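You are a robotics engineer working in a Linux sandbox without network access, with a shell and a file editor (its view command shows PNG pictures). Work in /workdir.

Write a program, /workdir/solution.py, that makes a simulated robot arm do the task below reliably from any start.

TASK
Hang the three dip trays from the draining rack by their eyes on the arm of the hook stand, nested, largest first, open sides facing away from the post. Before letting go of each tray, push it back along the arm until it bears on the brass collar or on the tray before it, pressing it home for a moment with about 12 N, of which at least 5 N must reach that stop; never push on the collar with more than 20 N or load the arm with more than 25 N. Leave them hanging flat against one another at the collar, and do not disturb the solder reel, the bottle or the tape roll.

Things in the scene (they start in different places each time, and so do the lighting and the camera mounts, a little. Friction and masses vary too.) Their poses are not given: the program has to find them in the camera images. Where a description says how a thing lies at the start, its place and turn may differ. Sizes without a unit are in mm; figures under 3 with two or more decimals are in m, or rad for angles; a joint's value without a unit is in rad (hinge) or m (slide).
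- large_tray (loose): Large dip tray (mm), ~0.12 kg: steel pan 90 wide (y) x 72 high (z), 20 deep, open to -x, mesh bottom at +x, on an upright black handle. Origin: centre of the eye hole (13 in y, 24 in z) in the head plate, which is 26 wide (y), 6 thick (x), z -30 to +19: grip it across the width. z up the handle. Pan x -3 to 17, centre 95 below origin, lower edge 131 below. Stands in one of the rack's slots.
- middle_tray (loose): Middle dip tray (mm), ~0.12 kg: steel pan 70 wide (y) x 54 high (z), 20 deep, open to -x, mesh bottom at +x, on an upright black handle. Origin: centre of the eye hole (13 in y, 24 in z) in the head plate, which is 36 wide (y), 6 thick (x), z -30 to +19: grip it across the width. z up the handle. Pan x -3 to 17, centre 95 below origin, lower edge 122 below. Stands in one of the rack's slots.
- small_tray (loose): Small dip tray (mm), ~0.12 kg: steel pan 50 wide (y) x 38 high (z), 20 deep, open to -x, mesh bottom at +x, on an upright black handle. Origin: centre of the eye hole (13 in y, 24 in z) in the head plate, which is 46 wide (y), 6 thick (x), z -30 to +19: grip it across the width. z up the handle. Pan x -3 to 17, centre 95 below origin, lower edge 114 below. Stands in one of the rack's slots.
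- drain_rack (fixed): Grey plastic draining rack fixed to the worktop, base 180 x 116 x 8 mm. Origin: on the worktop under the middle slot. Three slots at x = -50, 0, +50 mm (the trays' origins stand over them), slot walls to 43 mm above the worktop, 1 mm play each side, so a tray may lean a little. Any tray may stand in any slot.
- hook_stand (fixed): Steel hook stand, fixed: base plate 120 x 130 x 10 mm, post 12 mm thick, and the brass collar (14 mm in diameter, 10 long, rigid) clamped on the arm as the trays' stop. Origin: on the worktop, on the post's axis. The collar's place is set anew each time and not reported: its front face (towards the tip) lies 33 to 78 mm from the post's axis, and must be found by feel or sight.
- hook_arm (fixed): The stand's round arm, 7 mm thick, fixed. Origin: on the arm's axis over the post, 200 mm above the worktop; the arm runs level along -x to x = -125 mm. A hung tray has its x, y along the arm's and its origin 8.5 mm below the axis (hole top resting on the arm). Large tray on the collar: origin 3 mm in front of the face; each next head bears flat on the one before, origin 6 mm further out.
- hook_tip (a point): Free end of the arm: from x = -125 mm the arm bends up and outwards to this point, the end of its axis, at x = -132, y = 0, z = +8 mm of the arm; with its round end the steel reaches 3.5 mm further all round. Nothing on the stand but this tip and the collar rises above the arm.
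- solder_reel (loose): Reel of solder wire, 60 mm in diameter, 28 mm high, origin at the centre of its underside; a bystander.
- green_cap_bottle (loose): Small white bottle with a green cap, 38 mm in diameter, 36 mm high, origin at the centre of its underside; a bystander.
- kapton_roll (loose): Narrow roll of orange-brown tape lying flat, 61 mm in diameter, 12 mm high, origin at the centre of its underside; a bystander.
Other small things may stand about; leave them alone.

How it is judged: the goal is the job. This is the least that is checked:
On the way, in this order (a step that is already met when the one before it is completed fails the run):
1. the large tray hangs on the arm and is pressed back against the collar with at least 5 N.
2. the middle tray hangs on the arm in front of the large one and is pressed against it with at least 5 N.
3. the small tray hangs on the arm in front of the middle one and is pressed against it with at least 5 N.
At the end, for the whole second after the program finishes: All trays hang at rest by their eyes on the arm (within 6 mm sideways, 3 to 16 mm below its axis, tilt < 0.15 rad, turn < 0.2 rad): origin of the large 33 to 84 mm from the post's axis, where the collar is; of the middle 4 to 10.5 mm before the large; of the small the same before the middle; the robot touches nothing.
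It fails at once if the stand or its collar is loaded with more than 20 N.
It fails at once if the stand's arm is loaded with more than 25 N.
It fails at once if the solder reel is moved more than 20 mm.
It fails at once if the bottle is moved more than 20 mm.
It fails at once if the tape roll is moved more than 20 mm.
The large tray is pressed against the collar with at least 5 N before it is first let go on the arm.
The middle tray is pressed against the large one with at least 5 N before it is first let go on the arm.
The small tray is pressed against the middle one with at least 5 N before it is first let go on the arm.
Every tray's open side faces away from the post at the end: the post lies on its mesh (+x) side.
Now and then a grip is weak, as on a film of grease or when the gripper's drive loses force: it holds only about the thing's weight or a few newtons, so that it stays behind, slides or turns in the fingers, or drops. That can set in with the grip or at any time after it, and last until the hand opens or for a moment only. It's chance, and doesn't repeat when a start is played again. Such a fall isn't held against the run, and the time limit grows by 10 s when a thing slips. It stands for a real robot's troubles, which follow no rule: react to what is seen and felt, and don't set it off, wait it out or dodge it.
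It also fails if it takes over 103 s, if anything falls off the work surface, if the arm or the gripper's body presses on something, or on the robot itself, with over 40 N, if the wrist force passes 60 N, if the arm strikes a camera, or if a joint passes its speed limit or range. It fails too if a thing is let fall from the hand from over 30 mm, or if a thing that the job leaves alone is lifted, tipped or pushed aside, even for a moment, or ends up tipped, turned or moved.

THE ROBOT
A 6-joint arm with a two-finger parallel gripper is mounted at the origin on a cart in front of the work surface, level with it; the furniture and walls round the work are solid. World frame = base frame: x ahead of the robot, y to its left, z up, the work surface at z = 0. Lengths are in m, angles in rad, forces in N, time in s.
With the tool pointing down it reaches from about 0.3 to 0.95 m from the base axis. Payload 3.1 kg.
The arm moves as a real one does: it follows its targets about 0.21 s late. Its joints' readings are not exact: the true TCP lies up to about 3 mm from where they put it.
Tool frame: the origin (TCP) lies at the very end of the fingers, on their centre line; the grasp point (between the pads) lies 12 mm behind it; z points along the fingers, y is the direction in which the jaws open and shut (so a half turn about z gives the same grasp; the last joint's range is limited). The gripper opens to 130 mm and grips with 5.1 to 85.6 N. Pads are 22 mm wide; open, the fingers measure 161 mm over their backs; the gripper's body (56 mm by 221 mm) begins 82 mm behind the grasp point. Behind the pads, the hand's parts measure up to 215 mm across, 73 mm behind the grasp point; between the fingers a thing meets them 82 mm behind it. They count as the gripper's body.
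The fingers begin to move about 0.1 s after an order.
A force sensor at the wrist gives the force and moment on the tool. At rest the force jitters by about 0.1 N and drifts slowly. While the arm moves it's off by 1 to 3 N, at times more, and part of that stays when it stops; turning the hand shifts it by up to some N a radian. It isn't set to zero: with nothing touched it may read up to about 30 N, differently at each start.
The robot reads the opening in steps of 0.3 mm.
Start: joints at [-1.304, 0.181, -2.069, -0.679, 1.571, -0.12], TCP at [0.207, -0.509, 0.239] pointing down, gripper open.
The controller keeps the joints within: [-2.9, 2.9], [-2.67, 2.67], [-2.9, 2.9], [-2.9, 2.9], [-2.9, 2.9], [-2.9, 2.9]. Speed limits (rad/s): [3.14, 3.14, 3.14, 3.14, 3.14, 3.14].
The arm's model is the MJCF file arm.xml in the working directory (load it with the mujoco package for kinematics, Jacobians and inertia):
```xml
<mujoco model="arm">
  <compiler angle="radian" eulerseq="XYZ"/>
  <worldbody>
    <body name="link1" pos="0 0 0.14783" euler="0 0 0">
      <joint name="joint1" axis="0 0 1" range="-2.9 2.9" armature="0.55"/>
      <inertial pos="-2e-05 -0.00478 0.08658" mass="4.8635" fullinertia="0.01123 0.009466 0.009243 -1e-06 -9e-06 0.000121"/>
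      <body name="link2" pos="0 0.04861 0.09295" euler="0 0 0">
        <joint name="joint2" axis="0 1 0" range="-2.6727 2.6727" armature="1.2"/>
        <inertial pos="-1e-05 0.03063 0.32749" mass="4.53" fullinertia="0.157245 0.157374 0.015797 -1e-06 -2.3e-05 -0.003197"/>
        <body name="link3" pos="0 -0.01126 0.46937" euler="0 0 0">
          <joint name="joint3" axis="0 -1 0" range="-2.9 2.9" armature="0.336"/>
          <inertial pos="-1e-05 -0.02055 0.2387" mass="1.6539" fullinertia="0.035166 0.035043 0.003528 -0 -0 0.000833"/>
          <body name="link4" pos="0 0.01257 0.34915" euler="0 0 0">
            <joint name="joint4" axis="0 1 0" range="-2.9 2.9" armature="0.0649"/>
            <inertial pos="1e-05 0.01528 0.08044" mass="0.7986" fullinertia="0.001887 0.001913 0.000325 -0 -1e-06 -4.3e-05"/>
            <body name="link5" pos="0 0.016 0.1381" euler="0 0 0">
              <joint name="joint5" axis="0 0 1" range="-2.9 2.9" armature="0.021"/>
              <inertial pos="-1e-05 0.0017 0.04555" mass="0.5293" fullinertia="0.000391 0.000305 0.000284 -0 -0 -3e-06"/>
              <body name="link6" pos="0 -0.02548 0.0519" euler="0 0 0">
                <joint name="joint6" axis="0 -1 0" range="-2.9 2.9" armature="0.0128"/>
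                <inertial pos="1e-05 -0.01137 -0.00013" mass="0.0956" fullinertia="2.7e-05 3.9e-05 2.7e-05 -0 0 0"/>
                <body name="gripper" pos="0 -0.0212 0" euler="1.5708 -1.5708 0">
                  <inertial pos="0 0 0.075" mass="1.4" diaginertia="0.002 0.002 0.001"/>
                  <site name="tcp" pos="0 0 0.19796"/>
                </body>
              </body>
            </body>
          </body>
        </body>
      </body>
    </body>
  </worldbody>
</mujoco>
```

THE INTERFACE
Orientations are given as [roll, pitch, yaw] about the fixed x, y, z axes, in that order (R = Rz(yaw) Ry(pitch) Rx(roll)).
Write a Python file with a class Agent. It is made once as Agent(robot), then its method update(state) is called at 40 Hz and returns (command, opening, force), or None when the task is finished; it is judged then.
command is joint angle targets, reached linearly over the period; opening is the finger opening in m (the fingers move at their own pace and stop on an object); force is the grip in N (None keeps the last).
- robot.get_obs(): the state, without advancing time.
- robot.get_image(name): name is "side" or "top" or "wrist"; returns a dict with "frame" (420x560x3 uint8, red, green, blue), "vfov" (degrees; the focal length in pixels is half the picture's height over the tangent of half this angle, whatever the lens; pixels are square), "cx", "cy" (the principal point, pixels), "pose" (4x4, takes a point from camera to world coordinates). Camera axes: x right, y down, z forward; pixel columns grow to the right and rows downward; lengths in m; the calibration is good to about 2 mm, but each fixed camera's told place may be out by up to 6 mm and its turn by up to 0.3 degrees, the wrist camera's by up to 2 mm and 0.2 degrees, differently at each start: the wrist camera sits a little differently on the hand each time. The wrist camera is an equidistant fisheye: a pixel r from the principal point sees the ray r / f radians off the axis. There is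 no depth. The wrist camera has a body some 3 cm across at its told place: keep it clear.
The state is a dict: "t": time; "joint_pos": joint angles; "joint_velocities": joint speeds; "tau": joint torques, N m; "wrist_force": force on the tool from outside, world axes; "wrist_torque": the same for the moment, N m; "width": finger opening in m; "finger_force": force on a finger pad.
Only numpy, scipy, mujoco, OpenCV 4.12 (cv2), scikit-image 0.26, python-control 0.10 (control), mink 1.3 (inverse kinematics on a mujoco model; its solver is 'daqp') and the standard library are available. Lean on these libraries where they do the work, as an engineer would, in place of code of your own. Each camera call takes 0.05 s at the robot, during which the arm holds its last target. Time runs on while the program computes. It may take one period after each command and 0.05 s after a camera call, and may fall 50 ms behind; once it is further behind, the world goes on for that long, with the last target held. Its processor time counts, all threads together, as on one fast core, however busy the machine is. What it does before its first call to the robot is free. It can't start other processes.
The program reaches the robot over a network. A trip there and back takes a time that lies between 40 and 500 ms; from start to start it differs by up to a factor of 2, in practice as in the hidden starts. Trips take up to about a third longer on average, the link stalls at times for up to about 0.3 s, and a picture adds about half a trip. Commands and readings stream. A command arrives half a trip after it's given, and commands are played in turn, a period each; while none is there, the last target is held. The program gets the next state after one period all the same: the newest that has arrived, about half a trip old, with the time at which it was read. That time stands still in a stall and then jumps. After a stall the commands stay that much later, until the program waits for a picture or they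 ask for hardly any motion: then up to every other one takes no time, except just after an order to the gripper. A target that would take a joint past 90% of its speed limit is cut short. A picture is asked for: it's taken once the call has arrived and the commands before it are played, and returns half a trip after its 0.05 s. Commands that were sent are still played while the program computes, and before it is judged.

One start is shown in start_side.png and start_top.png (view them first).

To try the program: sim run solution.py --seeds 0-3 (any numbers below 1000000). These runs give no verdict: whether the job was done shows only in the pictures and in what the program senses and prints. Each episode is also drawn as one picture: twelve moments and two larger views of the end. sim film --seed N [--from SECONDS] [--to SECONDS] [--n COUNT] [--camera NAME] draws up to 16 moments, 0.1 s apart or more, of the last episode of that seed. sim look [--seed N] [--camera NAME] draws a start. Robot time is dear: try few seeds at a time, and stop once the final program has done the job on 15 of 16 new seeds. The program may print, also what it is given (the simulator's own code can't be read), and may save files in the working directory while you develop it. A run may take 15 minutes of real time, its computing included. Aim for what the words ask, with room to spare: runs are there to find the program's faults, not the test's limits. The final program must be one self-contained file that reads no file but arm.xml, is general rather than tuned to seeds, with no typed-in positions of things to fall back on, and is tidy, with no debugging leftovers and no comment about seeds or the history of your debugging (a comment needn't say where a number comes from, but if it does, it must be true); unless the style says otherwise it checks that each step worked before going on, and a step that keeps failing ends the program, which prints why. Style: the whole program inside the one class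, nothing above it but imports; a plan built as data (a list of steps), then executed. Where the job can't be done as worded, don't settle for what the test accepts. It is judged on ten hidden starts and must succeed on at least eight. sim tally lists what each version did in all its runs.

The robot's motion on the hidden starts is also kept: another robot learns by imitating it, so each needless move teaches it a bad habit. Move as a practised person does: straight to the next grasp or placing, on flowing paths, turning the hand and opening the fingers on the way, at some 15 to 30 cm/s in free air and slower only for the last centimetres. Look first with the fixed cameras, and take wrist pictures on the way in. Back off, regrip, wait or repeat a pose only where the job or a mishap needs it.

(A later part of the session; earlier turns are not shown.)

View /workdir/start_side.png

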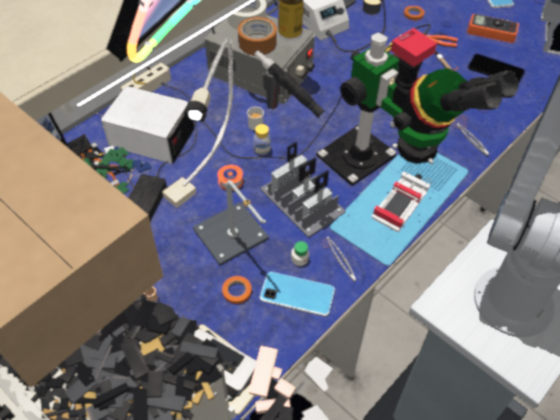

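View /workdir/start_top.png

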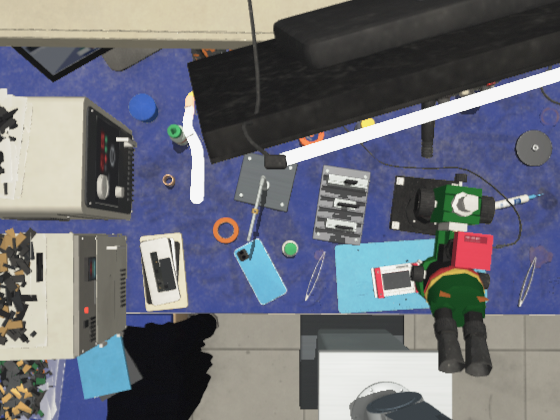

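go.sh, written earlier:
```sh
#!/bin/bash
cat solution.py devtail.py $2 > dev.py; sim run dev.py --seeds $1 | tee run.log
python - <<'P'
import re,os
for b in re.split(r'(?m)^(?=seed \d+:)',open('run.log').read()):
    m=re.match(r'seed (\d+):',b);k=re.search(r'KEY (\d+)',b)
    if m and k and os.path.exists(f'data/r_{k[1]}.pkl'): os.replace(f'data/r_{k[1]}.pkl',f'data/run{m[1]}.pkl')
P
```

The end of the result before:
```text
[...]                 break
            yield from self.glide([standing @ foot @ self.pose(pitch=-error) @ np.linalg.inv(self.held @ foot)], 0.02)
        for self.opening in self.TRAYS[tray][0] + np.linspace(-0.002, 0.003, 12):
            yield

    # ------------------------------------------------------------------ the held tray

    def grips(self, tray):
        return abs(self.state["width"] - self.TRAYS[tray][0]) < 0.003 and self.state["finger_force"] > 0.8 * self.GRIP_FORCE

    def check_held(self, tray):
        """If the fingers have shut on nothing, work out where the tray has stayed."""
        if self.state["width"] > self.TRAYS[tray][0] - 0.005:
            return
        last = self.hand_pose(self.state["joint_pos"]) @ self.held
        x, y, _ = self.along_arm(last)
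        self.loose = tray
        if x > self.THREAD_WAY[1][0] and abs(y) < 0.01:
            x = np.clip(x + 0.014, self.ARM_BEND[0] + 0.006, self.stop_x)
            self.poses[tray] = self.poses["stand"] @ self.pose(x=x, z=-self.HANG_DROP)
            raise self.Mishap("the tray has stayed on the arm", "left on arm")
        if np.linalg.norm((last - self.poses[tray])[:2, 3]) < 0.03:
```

```bash
cd /workdir && cat -n solution.py | sed -n 1,420p
```

```bash
cd /workdir && cat -n solution.py | sed -n 421,800p
```

```bash
cd /workdir && cat inj.py devtail.py go.sh sm.py ed.py; sim tally | tail -40
```

```text
     1	import itertools
     2	
     3	import cv2
     4	import mink
     5	import mujoco
     6	import numpy as np
     7	from scipy.ndimage import map_coordinates, uniform_filter1d
     8	from scipy.optimize import least_squares
     9	from scipy.signal import lfilter
    10	from scipy.spatial.transform import Rotation
    11	from skimage.feature import peak_local_max
    12	
    13	
    14	class Agent:
    15	    """Hangs three dip trays, nested, on the arm of a hook stand.
    16	
    17	    Poses are 4x4 matrices. The hand frame is the tool frame turned over, so that the identity
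    18	    points the fingers down with the jaws along y. A pose vector is (x, y, z, yaw, roll, pitch).
    19	    """
    20	
    21	    DT = 1 / 40
    22	    FLIP = np.diag([1.0, -1.0, -1.0, 1.0])
    23	
    24	    # Tray: width of the head, width and height of the pan.
    25	    TRAYS = {"large": (0.026, 0.090, 0.072), "middle": (0.036, 0.070, 0.054), "small": (0.046, 0.050, 0.038)}
    26	    HEAD_THICKNESS, HEAD_BOTTOM, HEAD_TOP, PAN_CENTRE = 0.006, -0.030, 0.019, -0.095
    27	    SLOTS, RACK_FLOOR = (-0.05, 0.0, 0.05), 0.008
    28	    ARM_HEIGHT, ARM_RADIUS, ARM_BEND, ARM_TIP = 0.200, 0.0035, (-0.125, 0, 0), (-0.132, 0, 0.008)
    29	    COLLAR_RANGE, HANG_DROP = (0.033, 0.078), 0.0085
    30	
    31	    GRASP_HEIGHT, PAD_CENTRE, PLAY, GRIP_FORCE = 0.007, 0.012, 0.026, 60.0
    32	    PRESS_FORCE, SEAT_FORCE, MAX_LOAD = 12.0, 2.5, 15.5
    33	    JOINT_STIFFNESS = np.array([1500, 3000, 1500, 500, 150, 100])    # rough, N m/rad
    34	    FAST, NEAR, CREEP, ACCELERATION = 0.30, 0.08, 0.002, 0.8
    35	    LAG, MARGIN = 0.11, 0.010    # time constant with which the arm follows; clearance kept
    36	
    37	    # The eye's way onto the arm, as (x, z) of the arm's frame; the first point is where it is measured.
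    38	    THREAD_WAY = ((-0.162, 0.006), (-0.145, 0.006), (-0.134, 0.006), (-0.127, 0.0035), (-0.116, -0.0055))
    39	
    40	    # The steps for one tray, and those that replace the rest of them after each kind of mishap.
    41	    HANG = ("thread", "press", "release")
    42	    FETCH = ("reach", "grasp", "carry", "sight", *HANG)
    43	    REMEDIES = {
    44	        "missed": ("let_go", *FETCH),
    45	        "slipped": ("set_down", "straighten", "let_go", *FETCH),
    46	        "too weak": ("unthread", "set_down", "straighten", "let_go", *FETCH),
    47	        "blocked": ("unthread", "sight", *HANG),
    48	        "left on arm": ("let_go", "reach", "grasp", *HANG),
    49	    }
    50	    MAX_MISHAPS = 3
    51	
    52	    # Solids for clearance checks: (group, body, shape, ends or opposite corners, radius). The
    53	    # "cell" group is the fixed bench equipment, surveyed with the cameras.
    54	    SOLIDS = (
    55	        ("robot", "gripper", "box", (-0.028, -0.1105, 0, 0.028, 0.1105, 0.113), 0),         # hand body
    56	        ("robot", "gripper", "capsule", (0.06, 0, 0.019, 0.08, 0, 0.019), 0.018),           # camera
    57	        ("robot", "gripper", "cylinder", (0, 0, 0.02, 0, 0, -0.087), 0.035),                # wrist
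    58	        ("robot", "link4", "cylinder", (0, 0.025, 0, 0, -0.108, 0), 0.038),                 # joint 4 drive
    59	        ("fingers", "gripper", "box", (-0.011, -0.01, 0.15, 0.011, 0.01, 0.198), 0),        # moved with the jaws
    60	        ("fingers", "gripper", "box", (-0.011, -0.01, 0.15, 0.011, 0.01, 0.198), 0),
    61	        ("fingers", "gripper", "box", (-0.013, -0.08, 0.113, 0.013, 0.08, 0.15), 0),
    62	        ("cell", "world", "cylinder", (0.49, -0.018, 0.262, 0.49, -0.16, 0.262), 0.033),    # microscope knobs
    63	        ("cell", "world", "cylinder", (0.354, 0, 0.285, 0.354, -0.13, 0.285), 0.018),
    64	        ("cell", "world", "capsule", (0.325, -0.066, 0.33, 0.34, -0.07, 0.22), 0.060),      # its head
    65	        ("cell", "world", "box", (0.37, -0.13, 0, 0.53, -0.048, 0.415), 0),                 # its column
    66	        ("cell", "world", "capsule", (0.285, -0.043, 0.365, 0.2, -0.038, 0.425), 0.022),    # its eyepieces
    67	        ("cell", "world", "capsule", (0.28, -0.09, 0.365, 0.195, -0.089, 0.425), 0.022),
    68	        ("cell", "world", "capsule", (0.648, 0.268, 0.305, 0.685, 0.22, 0.305), 0.022),     # lamp and its neck
    69	        ("cell", "world", "capsule", (0.685, 0.22, 0.305, 0.8, 0.04, 0.28), 0.008),
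    70	        ("cell", "world", "capsule", (0.66, 0.38, 0.478, 0.806, -0.09, 0.45), 0.010),       # monitor edges
    71	        ("cell", "world", "capsule", (0.675, 0.38, 0.485, 0.47, 0.37, 0.78), 0.010),
    72	        ("cell", "world", "box", (0.2, 0.575, 0, 0.75, 0.9, 0.45), 0),                      # machines on the left
    73	        ("rack", "rack", "box", (-0.09, -0.058, 0, 0.09, 0.058, 0.043), 0),
    74	        ("stand", "stand", "capsule", (0, 0, 0, 0, 0, -0.2), 0.006),
    75	        ("stand", "stand", "capsule", (0, 0, 0.004, -0.132, 0, 0.004), 0.0075),
    76	    )
    77	
    78	    class Mishap(Exception):
    79	        """A step did not work; `kind` names the remedy, if there is one."""
    80	
    81	        def __init__(self, reason, kind=None):
    82	            super().__init__(reason)
    83	            self.kind = kind
    84	
    85	    def __init__(self, robot):
    86	        self.robot = robot
    87	        self.build_model()
    88	        self.state = robot.get_obs()
    89	        self.joints = np.array(self.state["joint_pos"])
    90	        self.target = self.hand_pose(self.joints)
    91	        self.opening = self.state["width"]
    92	        self.poses = {}       # believed poses of the rack, the stand (its arm's frame) and the trays
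    93	        self.lean = {}        # per tray: pitch and roll of the hand at the grasp
    94	        self.hung = []
    95	        self.loose = None     # a tray whose place is only roughly known after a mishap
    96	        self.forces = [self.state["wrist_force"]]
    97	        self.free_force = None    # the wrist reading with nothing touched
    98	        self.stale = 0        # periods since a new reading arrived
    99	        self.held = None      # pose of the held tray in the hand
   100	        self.stop_x = None    # where along the arm the next tray's origin will come to bear
   101	
   102	        self.plan = [("survey",), ("overview",), *((step, tray) for tray in self.TRAYS for step in self.FETCH), ("inspect",)]
   103	        self.runner = self.execute()
   104	
   105	    def update(self, state):
   106	        self.stale = self.stale + 1 if state["t"] == self.state["t"] else 0
   107	        self.state = state
   108	        self.forces.append(state["wrist_force"])
   109	        try:
   110	            next(self.runner)
   111	        except StopIteration:
   112	            return None
   113	        return self.joints.copy(), self.opening, self.GRIP_FORCE
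   114	
   115	    def execute(self):
   116	        mishaps = dict.fromkeys(self.TRAYS, 0)
   117	        while self.plan:
   118	            name, *args = self.plan.pop(0)
   119	            try:
   120	                yield from getattr(self, name)(*args)
   121	            except self.Mishap as mishap:
   122	                print(f"{' '.join([name, *args])}: {mishap}")
   123	                if not args or mishap.kind is None or mishaps[args[0]] == self.MAX_MISHAPS:
   124	                    print("Stopping: this cannot be put right.")
   125	                    return
   126	                tray = args[0]
   127	                mishaps[tray] += 1
   128	                remedy = [(step, tray) for step in self.REMEDIES[mishap.kind]]
   129	                self.plan = remedy + [step for step in self.plan if tray not in step]
   130	        print("All three trays hang at the collar.")
   131	
   132	    # ------------------------------------------------------------------ steps
   133	
   134	    def survey(self):
   135	        """Find the rack and the stand with the fixed cameras."""
   136	        top, side, wrist = (self.picture(name) for name in ("top", "side", "wrist"))
   137	        self.top_view = top
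   138	        self.mount = np.linalg.inv(self.hand_pose(self.robot.get_obs()["joint_pos"])) @ wrist["pose"]
   139	        slabs = self.search_bench([(view, "grey", self.RACK_FLOOR, -0.09, 0.09, 0.058) for view in (top, side)])
   140	        rated = [(score, rack, self.rate_orders(side, rack)) for score, rack in slabs]
   141	        rack_score, self.poses["rack"], self.side_rating = max(rated, key=lambda r: r[0] + max(v[0] for v in r[2].values()))
   142	        stand_score, stand = self.search_bench(
   143	            [(side, "grey", 0.010, -0.05, 0.07, 0.065), (side, "ridge", self.ARM_HEIGHT, -0.135, 0.0, self.ARM_RADIUS)])[0]
   144	        self.poses["stand"] = stand @ self.pose(z=self.ARM_HEIGHT)
   145	        if min(rack_score, stand_score) < 0.3:
   146	            raise self.Mishap("the fixed cameras do not show the rack and the stand")
   147	        yield
   148	
   149	    def overview(self):
   150	        """On the way in, tell the trays apart and find the collar."""
   151	        rack, stand = self.vector(self.poses["rack"]), self.vector(self.poses["stand"])
   152	        view = self.pose(rack[0] - 0.045, max(0.19, 0.6 * rack[1] + 0.4 * stand[1]), 0.32, rack[3] / 2)
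   153	        yield from self.glide(self.route_over(view), self.FAST, 0.12, opening=0.09)
   154	        image = self.picture("wrist")
   155	        self.sort_trays(image)
   156	        self.locate_stand(image)
   157	
   158	    def reach(self, tray):
   159	        """Go to just above the tray and measure its head."""
   160	        self.lean[tray] = self.choose_lean(tray)
   161	        low, opening = self.grasp_stroke(tray)[0]
   162	        yield from self.glide(self.route_over(self.pose(z=0.045) @ low), self.FAST, 0.06, opening=opening)
   163	        span = (0.015, 0.012, 0, 0, 0, 0) if self.loose == tray else (0.006, 0.006, 0, 0, 0, 0)
   164	        found, quality = self.fit(self.picture("wrist"), self.poses[tray], self.head_outline(tray),
   165	                                  sigma=(0.01, 0.01, 0, 0.02, 0, 0.02), span=span)
   166	        if quality < 0.5:
   167	            raise self.Mishap("the tray is not where it should be")
   168	        self.poses[tray] = found
   169	
   170	    def grasp(self, tray):
   171	        """Go down round the head and close on it."""
   172	        stroke = self.grasp_stroke(tray)
   173	        yield from self.glide([stroke[0][0]], self.NEAR, limit=10, kind="missed")
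   174	        yield from self.wait(0.1)
   175	        for pose, self.opening in stroke:
   176	            self.command(pose)
   177	            yield
   178	        yield from self.wait(0.1)
   179	        self.opening = 0.0
   180	        yield from self.wait(1.2, lambda: self.grips(tray))
   181	        if not self.grips(tray):
   182	            raise self.Mishap("the fingers have no firm hold", "missed")
   183	        self.held = np.linalg.inv(self.grasp_offset(self.lean[tray][0]))
   184	
   185	    def carry(self, tray):
   186	        """Lift the tray out and bring it before the tip."""
   187	        yield from self.glide(self.route_out(tray, self.on_arm(*self.THREAD_WAY[0])), self.FAST, 0.04, tray=tray)
   188	        yield from self.wait(0.15)
   189	
   190	    def sight(self, tray):
   191	        """Measure the held tray and, while it is bare, the stand's arm in the same picture."""
   192	        image = self.picture("wrist")
   193	        slide, turn = self.measure_held(tray, image)
   194	        if slide > 0.008 or turn > 0.06 or not self.grips(tray):
   195	            raise self.Mishap(f"the grip is weak (slid {1000 * slide:.0f} mm, turned {turn:.2f} rad)", "slipped")
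   196	        if not self.hung:
   197	            found, quality = self.fit(image, self.poses["stand"], self.arm_outline,
   198	                                      sigma=(0.005, 0.005, 0, 0.03, 0, 0), span=(0.007, 0.007, 0, 0.03, 0, 0))
   199	            if quality < 0.4:
   200	                raise self.Mishap("the stand's arm is not seen")
   201	            self.poses["stand"] = found
   202	        yield from ()
   203	
   204	    def thread(self, tray):
   205	        """Pass the eye over the upturned tip and slide it up to just before its stop."""
   206	        way = [*self.THREAD_WAY[1:], (self.stop_x - (0.003 if self.hung else 0.004), 0.0012 - self.HANG_DROP)]
   207	        here = self.along_arm(self.target @ self.held)[0]
   208	        legs = [(self.on_arm(*point), speed) for point, speed in zip(way, (0.06, 0.03, 0.03, 0.04, 0.08)) if point[0] > here]
   209	        if legs:
   210	            route, speeds = zip(*legs)
   211	            yield from self.glide(route, speeds, 0.004, limit=7, kind="blocked", tray=tray)
   212	
   213	    def press(self, tray):
   214	        """Let the eye down on the arm, creep to the stop and hold the head against it."""
   215	        axes = self.poses["stand"][:3, :3]
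   216	        compliance = axes.T @ self.compliance() @ axes
   217	        seated, pressed = False, 0
   218	        for _ in range(int(10 / self.DT)):
   219	            push, earlier = axes.T @ self.push(), axes.T @ self.push(age=8)
   220	            hand = self.hand_pose(self.state["joint_pos"])
   221	            x, y, z = self.along_arm(hand @ self.held)
   222	            if x > self.stop_x + 0.005:
   223	                self.held = np.linalg.inv(hand) @ self.poses["stand"] @ self.pose(self.stop_x, y, -self.HANG_DROP)
   224	                raise self.Mishap("the fingers slide past the head", "too weak")
   225	            if not seated and (push[2] < -1.5 or push[0] > 5 or z < -self.HANG_DROP - 0.004):
   226	                seated = True
   227	                self.command(self.pose(z=min(0.001, max(0, hand[2, 3] - 0.0002 - self.target[2, 3]))) @ self.target)
   228	            if push[0] > 3.5:
   229	                # Steer by the force that the commands already under way will bring.
   230	                coming = push + 2.2 * (push - earlier)
   231	                lack = min(self.PRESS_FORCE + 0.7 - coming[0], self.MAX_LOAD - np.linalg.norm(coming))
   232	                least = -self.CREEP if np.linalg.norm(push) > self.MAX_LOAD else 0
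   233	                velocity = compliance[0] / compliance[0, 0] * np.clip(0.0006 * lack, least, 1.25 * self.CREEP)
   234	            elif seated:
   235	                velocity = np.array([self.CREEP, 0, compliance[2, 2] * (-self.SEAT_FORCE - push[2])])
   236	            else:
   237	                velocity = np.array([self.CREEP * (self.along_arm(self.target @ self.held)[0] < self.stop_x - 0.0007), 0, -0.0017])
   238	            if self.stale < 3:
   239	                self.command(self.pose(*(axes @ velocity * self.DT)) @ self.target)
   240	            yield
   241	            self.check_held(tray)
   242	            pressed += push[0] > self.PRESS_FORCE - 1.2 and not self.stale
   243	            if pressed > 0.4 / self.DT:
   244	                break
   245	        else:
   246	            raise self.Mishap("the force does not build up", "too weak")
   247	        if x < self.stop_x - 0.0045:
   248	            raise self.Mishap("the tray is held up before its stop", "blocked")
   249	        self.poses[tray] = hand @ self.held
   250	        self.stop_x = min(x, self.stop_x + 0.001) - self.HEAD_THICKNESS
   251	
   252	    def release(self, tray):
   253	        """Ease off and open the fingers."""
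   254	        yield from self.let_go(tray)
   255	        self.hung.append(tray)
   256	
   257	    def inspect(self):
   258	        """Draw the hand clear and check that the last tray has stayed against the others."""
   259	        yield from self.glide([self.pose(z=0.035) @ self.target, self.pose(x=-0.03, z=0.05) @ self.target], 0.15, 0.02)
   260	        yield from self.wait(0.2)
   261	        tray = self.hung[-1]
   262	        found, quality = self.fit(self.picture("wrist"), self.poses[tray], self.head_outline(tray),
   263	                                  sigma=(0.01, 0.003, 0, 0.03, 0, 0.02), span=(0.012, 0.003, 0, 0, 0, 0))
   264	        if quality < 0.3 or self.along_arm(found)[0] < self.along_arm(self.poses[tray])[0] - 0.004:
   265	            raise self.Mishap("the last tray is not seen against the others")
   266	
   267	    # ------------------------------------------------------------------ steps after a mishap
   268	
   269	    def let_go(self, tray):
   270	        self.command(self.hand_pose(self.state["joint_pos"]))
   271	        yield from self.wait(0.15)
   272	        self.opening = max(self.opening, self.TRAYS[tray][0] + self.PLAY)
   273	        yield from self.wait(1.5, lambda: self.state["width"] > self.opening - 0.012)
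   274	        if self.state["width"] < self.opening - 0.012:
   275	            raise self.Mishap("the fingers do not open")
   276	        self.held = None
   277	
   278	    def unthread(self, tray):
   279	        """Take the tray off the arm again without letting go of it."""
   280	        self.command(self.hand_pose(self.state["joint_pos"]))
   281	        x = self.along_arm(self.target @ self.held)[0]
   282	        way = [(x - 0.003, 0.003 - self.HANG_DROP)] if x > self.THREAD_WAY[-1][0] + 0.003 else []
   283	        way += [point for point in self.THREAD_WAY[::-1] if point[0] < x - 0.003]
   284	        if way:
   285	            yield from self.glide([self.on_arm(*point) for point in way], 0.04, 0.004, limit=18, tray=tray)
   286	        yield from self.wait(0.2)
   287	
   288	    def set_down(self, tray):
   289	        """Stand the tray on the nearest free patch of the bench, to take a fresh grip."""
   290	        place, route = self.choose_place(tray)
   291	        yield from self.glide(route, (*[self.FAST / 2] * 3, 0.04), 0.02, limit=18, tray=tray)
   292	        for _ in range(round(0.007 / (2 * self.CREEP * self.DT))):
   293	            if self.push()[2] < -1.8:
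   294	                self.command(self.hand_pose(self.state["joint_pos"]))
   295	                break
   296	            self.command(self.pose(z=-2 * self.CREEP * self.DT) @ self.target)
   297	            yield
   298	        self.poses[tray], self.loose = place, tray
   299	
   300	    def straighten(self, tray):
   301	        """A tray let go leaning to its mesh side rocks back and topples: lean it a touch the other way."""
   302	        foot = self.pose(z=self.RACK_FLOOR - self.standing_height(tray))
   303	        for _ in range(3):
   304	            yield from self.wait(0.3)
   305	            self.measure_held(tray, self.picture("wrist"))
   306	            standing = self.target @ self.held
   307	            error = self.vector(standing)[5] + 0.02
   308	            if abs(error) < 0.02:
   309	                break
   310	            yield from self.glide([standing @ foot @ self.pose(pitch=-error) @ np.linalg.inv(self.held @ foot)], 0.02)
   311	        for self.opening in self.TRAYS[tray][0] + np.linspace(-0.002, 0.003, 12):
   312	            yield
   313	
   314	    # ------------------------------------------------------------------ the held tray
   315	
   316	    def grips(self, tray):
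   317	        return abs(self.state["width"] - self.TRAYS[tray][0]) < 0.003 and self.state["finger_force"] > 0.8 * self.GRIP_FORCE
   318	
   319	    def check_held(self, tray):
   320	        """If the fingers have shut on nothing, work out where the tray has stayed."""
   321	        if self.state["width"] > self.TRAYS[tray][0] - 0.005:
   322	            return
   323	        last = self.hand_pose(self.state["joint_pos"]) @ self.held
   324	        x, y, _ = self.along_arm(last)
   325	        self.loose = tray
   326	        if x > self.THREAD_WAY[1][0] and abs(y) < 0.01:
   327	            x = np.clip(x + 0.014, self.ARM_BEND[0] + 0.006, self.stop_x)
   328	            self.poses[tray] = self.poses["stand"] @ self.pose(x=x, z=-self.HANG_DROP)
   329	            raise self.Mishap("the tray has stayed on the arm", "left on arm")
   330	        if np.linalg.norm((last - self.poses[tray])[:2, 3]) < 0.03:
   331	            raise self.Mishap("the tray has stayed behind", "missed")
   332	        raise self.Mishap("the tray has fallen")
   333	
   334	    def measure_held(self, tray, image):
   335	        """Update the tray's pose in the hand; returns how far it has slid and turned."""
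   336	        hand = image["pose"] @ np.linalg.inv(self.mount)
   337	        expected, outline = hand @ self.held, self.tray_outline(tray)
   338	        found, quality = self.fit(image, expected, outline, (0.0006, 0.003, 0.003, 0, 0, 0.05), (0, 0.003, 0.0045, 0, 0, 0.05))
   339	        if quality < 0.7:
   340	            wide = self.fit(image, expected, outline, (0.006, 0.003, 0.012, 0, 0, 0.2), (0.006, 0, 0.018, 0, 0, 0.25))
   341	            if wide[1] > quality + 0.1:
   342	                found, quality = wide
   343	        if quality < 0.4:
   344	            self.check_held(tray)
   345	            raise self.Mishap("the tray is not seen in the hand")
   346	        self.held = np.linalg.inv(hand) @ found
   347	        x, _, z, _, _, pitch = self.vector(np.linalg.inv(expected) @ found)
   348	        return np.hypot(x, z), abs(pitch)
   349	
   350	    def along_arm(self, pose):
   351	        """A pose's position in the frame of the stand's arm."""
   352	        return (np.linalg.inv(self.poses["stand"]) @ pose)[:3, 3]
   353	
   354	    # ------------------------------------------------------------------ grasps and routes
   355	
   356	    def standing_height(self, tray):
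   357	        return self.RACK_FLOOR - self.PAN_CENTRE + self.TRAYS[tray][2] / 2
   358	
   359	    def grasp_offset(self, pitch):
   360	        """The hand's pose in the frame of the tray that it holds."""
   361	        return self.pose(z=self.GRASP_HEIGHT, pitch=pitch) @ self.pose(z=-self.PAD_CENTRE)
   362	
   363	    def on_arm(self, x, z):
   364	        """The hand pose that puts the held tray's origin at (x, z) of the arm."""
   365	        return self.poses["stand"] @ self.pose(x=x, z=z) @ np.linalg.inv(self.held)
   366	
   367	    def tipped(self, tray, roll):
   368	        """The standing tray's pose once tipped towards +y about the edge of its pan."""
   369	        _, width, height = self.TRAYS[tray]
   370	        edge = self.pose(y=width / 2, z=self.PAN_CENTRE - height / 2)
   371	        return self.poses[tray] @ edge @ self.pose(roll=-roll) @ np.linalg.inv(edge)
   372	
   373	    def grasp_stroke(self, tray, lean=None, count=None):
   374	        """Hand poses and openings for closing. A rolled hand rises as it closes, so that one pad
   375	        keeps its place on the head's corner and tips the tray into line."""
   376	        pitch, roll = lean or self.lean[tray]
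   377	        width = self.TRAYS[tray][0]
   378	        final = self.tipped(tray, roll)
   379	        corner = (0, -width / 2, self.HEAD_TOP, 1)
   380	        stroke = []
   381	        for share in np.linspace(0, 1, count or 8 + int(80 * roll)):
   382	            _, y, z, _ = np.linalg.inv(final) @ self.tipped(tray, share * roll) @ corner
   383	            hand = final @ self.pose(z=z - self.HEAD_TOP) @ self.grasp_offset(pitch)
   384	            stroke.append((hand, min(0.13, -2 * y + self.PLAY * (1 - share))))
   385	        return stroke
   386	
   387	    def choose_lean(self, tray):
   388	        """The least pitch and roll that keep the robot off the bench equipment, at the rack and,
   389	        since the pitch stays with the tray, at the stand."""
   390	        stop = self.poses["stand"] @ self.pose(x=self.stop_x, z=-self.HANG_DROP)
   391	        room = {pitch: min(self.clearance(self.pose(z=z) @ stop @ self.grasp_offset(pitch)) for z in (0, 0.03))
   392	                for pitch in np.arange(-4, 5) / 10}
   393	        leans = sorted(itertools.product(room, np.arange(0, 0.31, 0.03)), key=lambda lean: lean[1] + max(0.15 * lean[0], -lean[0]))
   394	        for margin, lean in itertools.product((self.MARGIN, self.MARGIN / 2), leans):
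   395	            if room[lean[0]] >= margin:
   396	                low = self.grasp_stroke(tray, lean, 1)[0][0]
   397	                if all(self.clearance(self.pose(z=z) @ low) >= margin for z in (0.045, 0, 0.08)):
   398	                    return lean
   399	        raise self.Mishap("no grasp clears the bench equipment")
   400	
   401	    def route_over(self, goal):
   402	        """The shortest clear way for the empty hand to the goal."""
   403	        start, end = self.vector(self.target), self.vector(goal)
   404	        lead = [self.pose(z=0.04) @ self.target] if self.clearance(self.target, "fingers") < 2 * self.MARGIN else []
   405	        routes = [[goal], lead + [goal]]
   406	        for height, back in itertools.product(np.arange(max(start[2], end[2]) + 0.04, 0.54, 0.025), (0, 0.04, 0.08)):
   407	            vias = [start + share * (end - start) for share in (0.35, 0.85)]
   408	            vias = [self.pose(via[0] - back, via[1], height, *via[3:]) for via in vias]
   409	            routes += [lead + vias + [goal], lead + vias[:1] + [goal]]
   410	        return self.shortest_clear(routes, 0.06, 0.01, "fingers")
   411	
   412	    def route_out(self, tray, goal):
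   413	        """The shortest clear way for the held tray out of its slot and on to the goal."""
   414	        stand, routes = self.poses["stand"], []
   415	        side = np.sign(self.along_arm(self.target)[1])
   416	        for lift, back, aside, beside in itertools.product(
   417	                (0.075, 0.1, 0.13, 0.165), (0, 0.06, 0.12), (0, 0.03, 0.06, 0.09), (0, 0.04, 0.08)):
   418	            up = self.pose(z=lift) @ self.target
   419	            route = [up, self.pose(*self.poses["rack"][:3, :3] @ (-back, aside, 0)) @ up] if back or aside else [up]
   420	            route += [self.pose(*stand[:3, :3] @ (-0.01, side * beside, max(0, lift - 0.1))) @ goal] if beside else []
```

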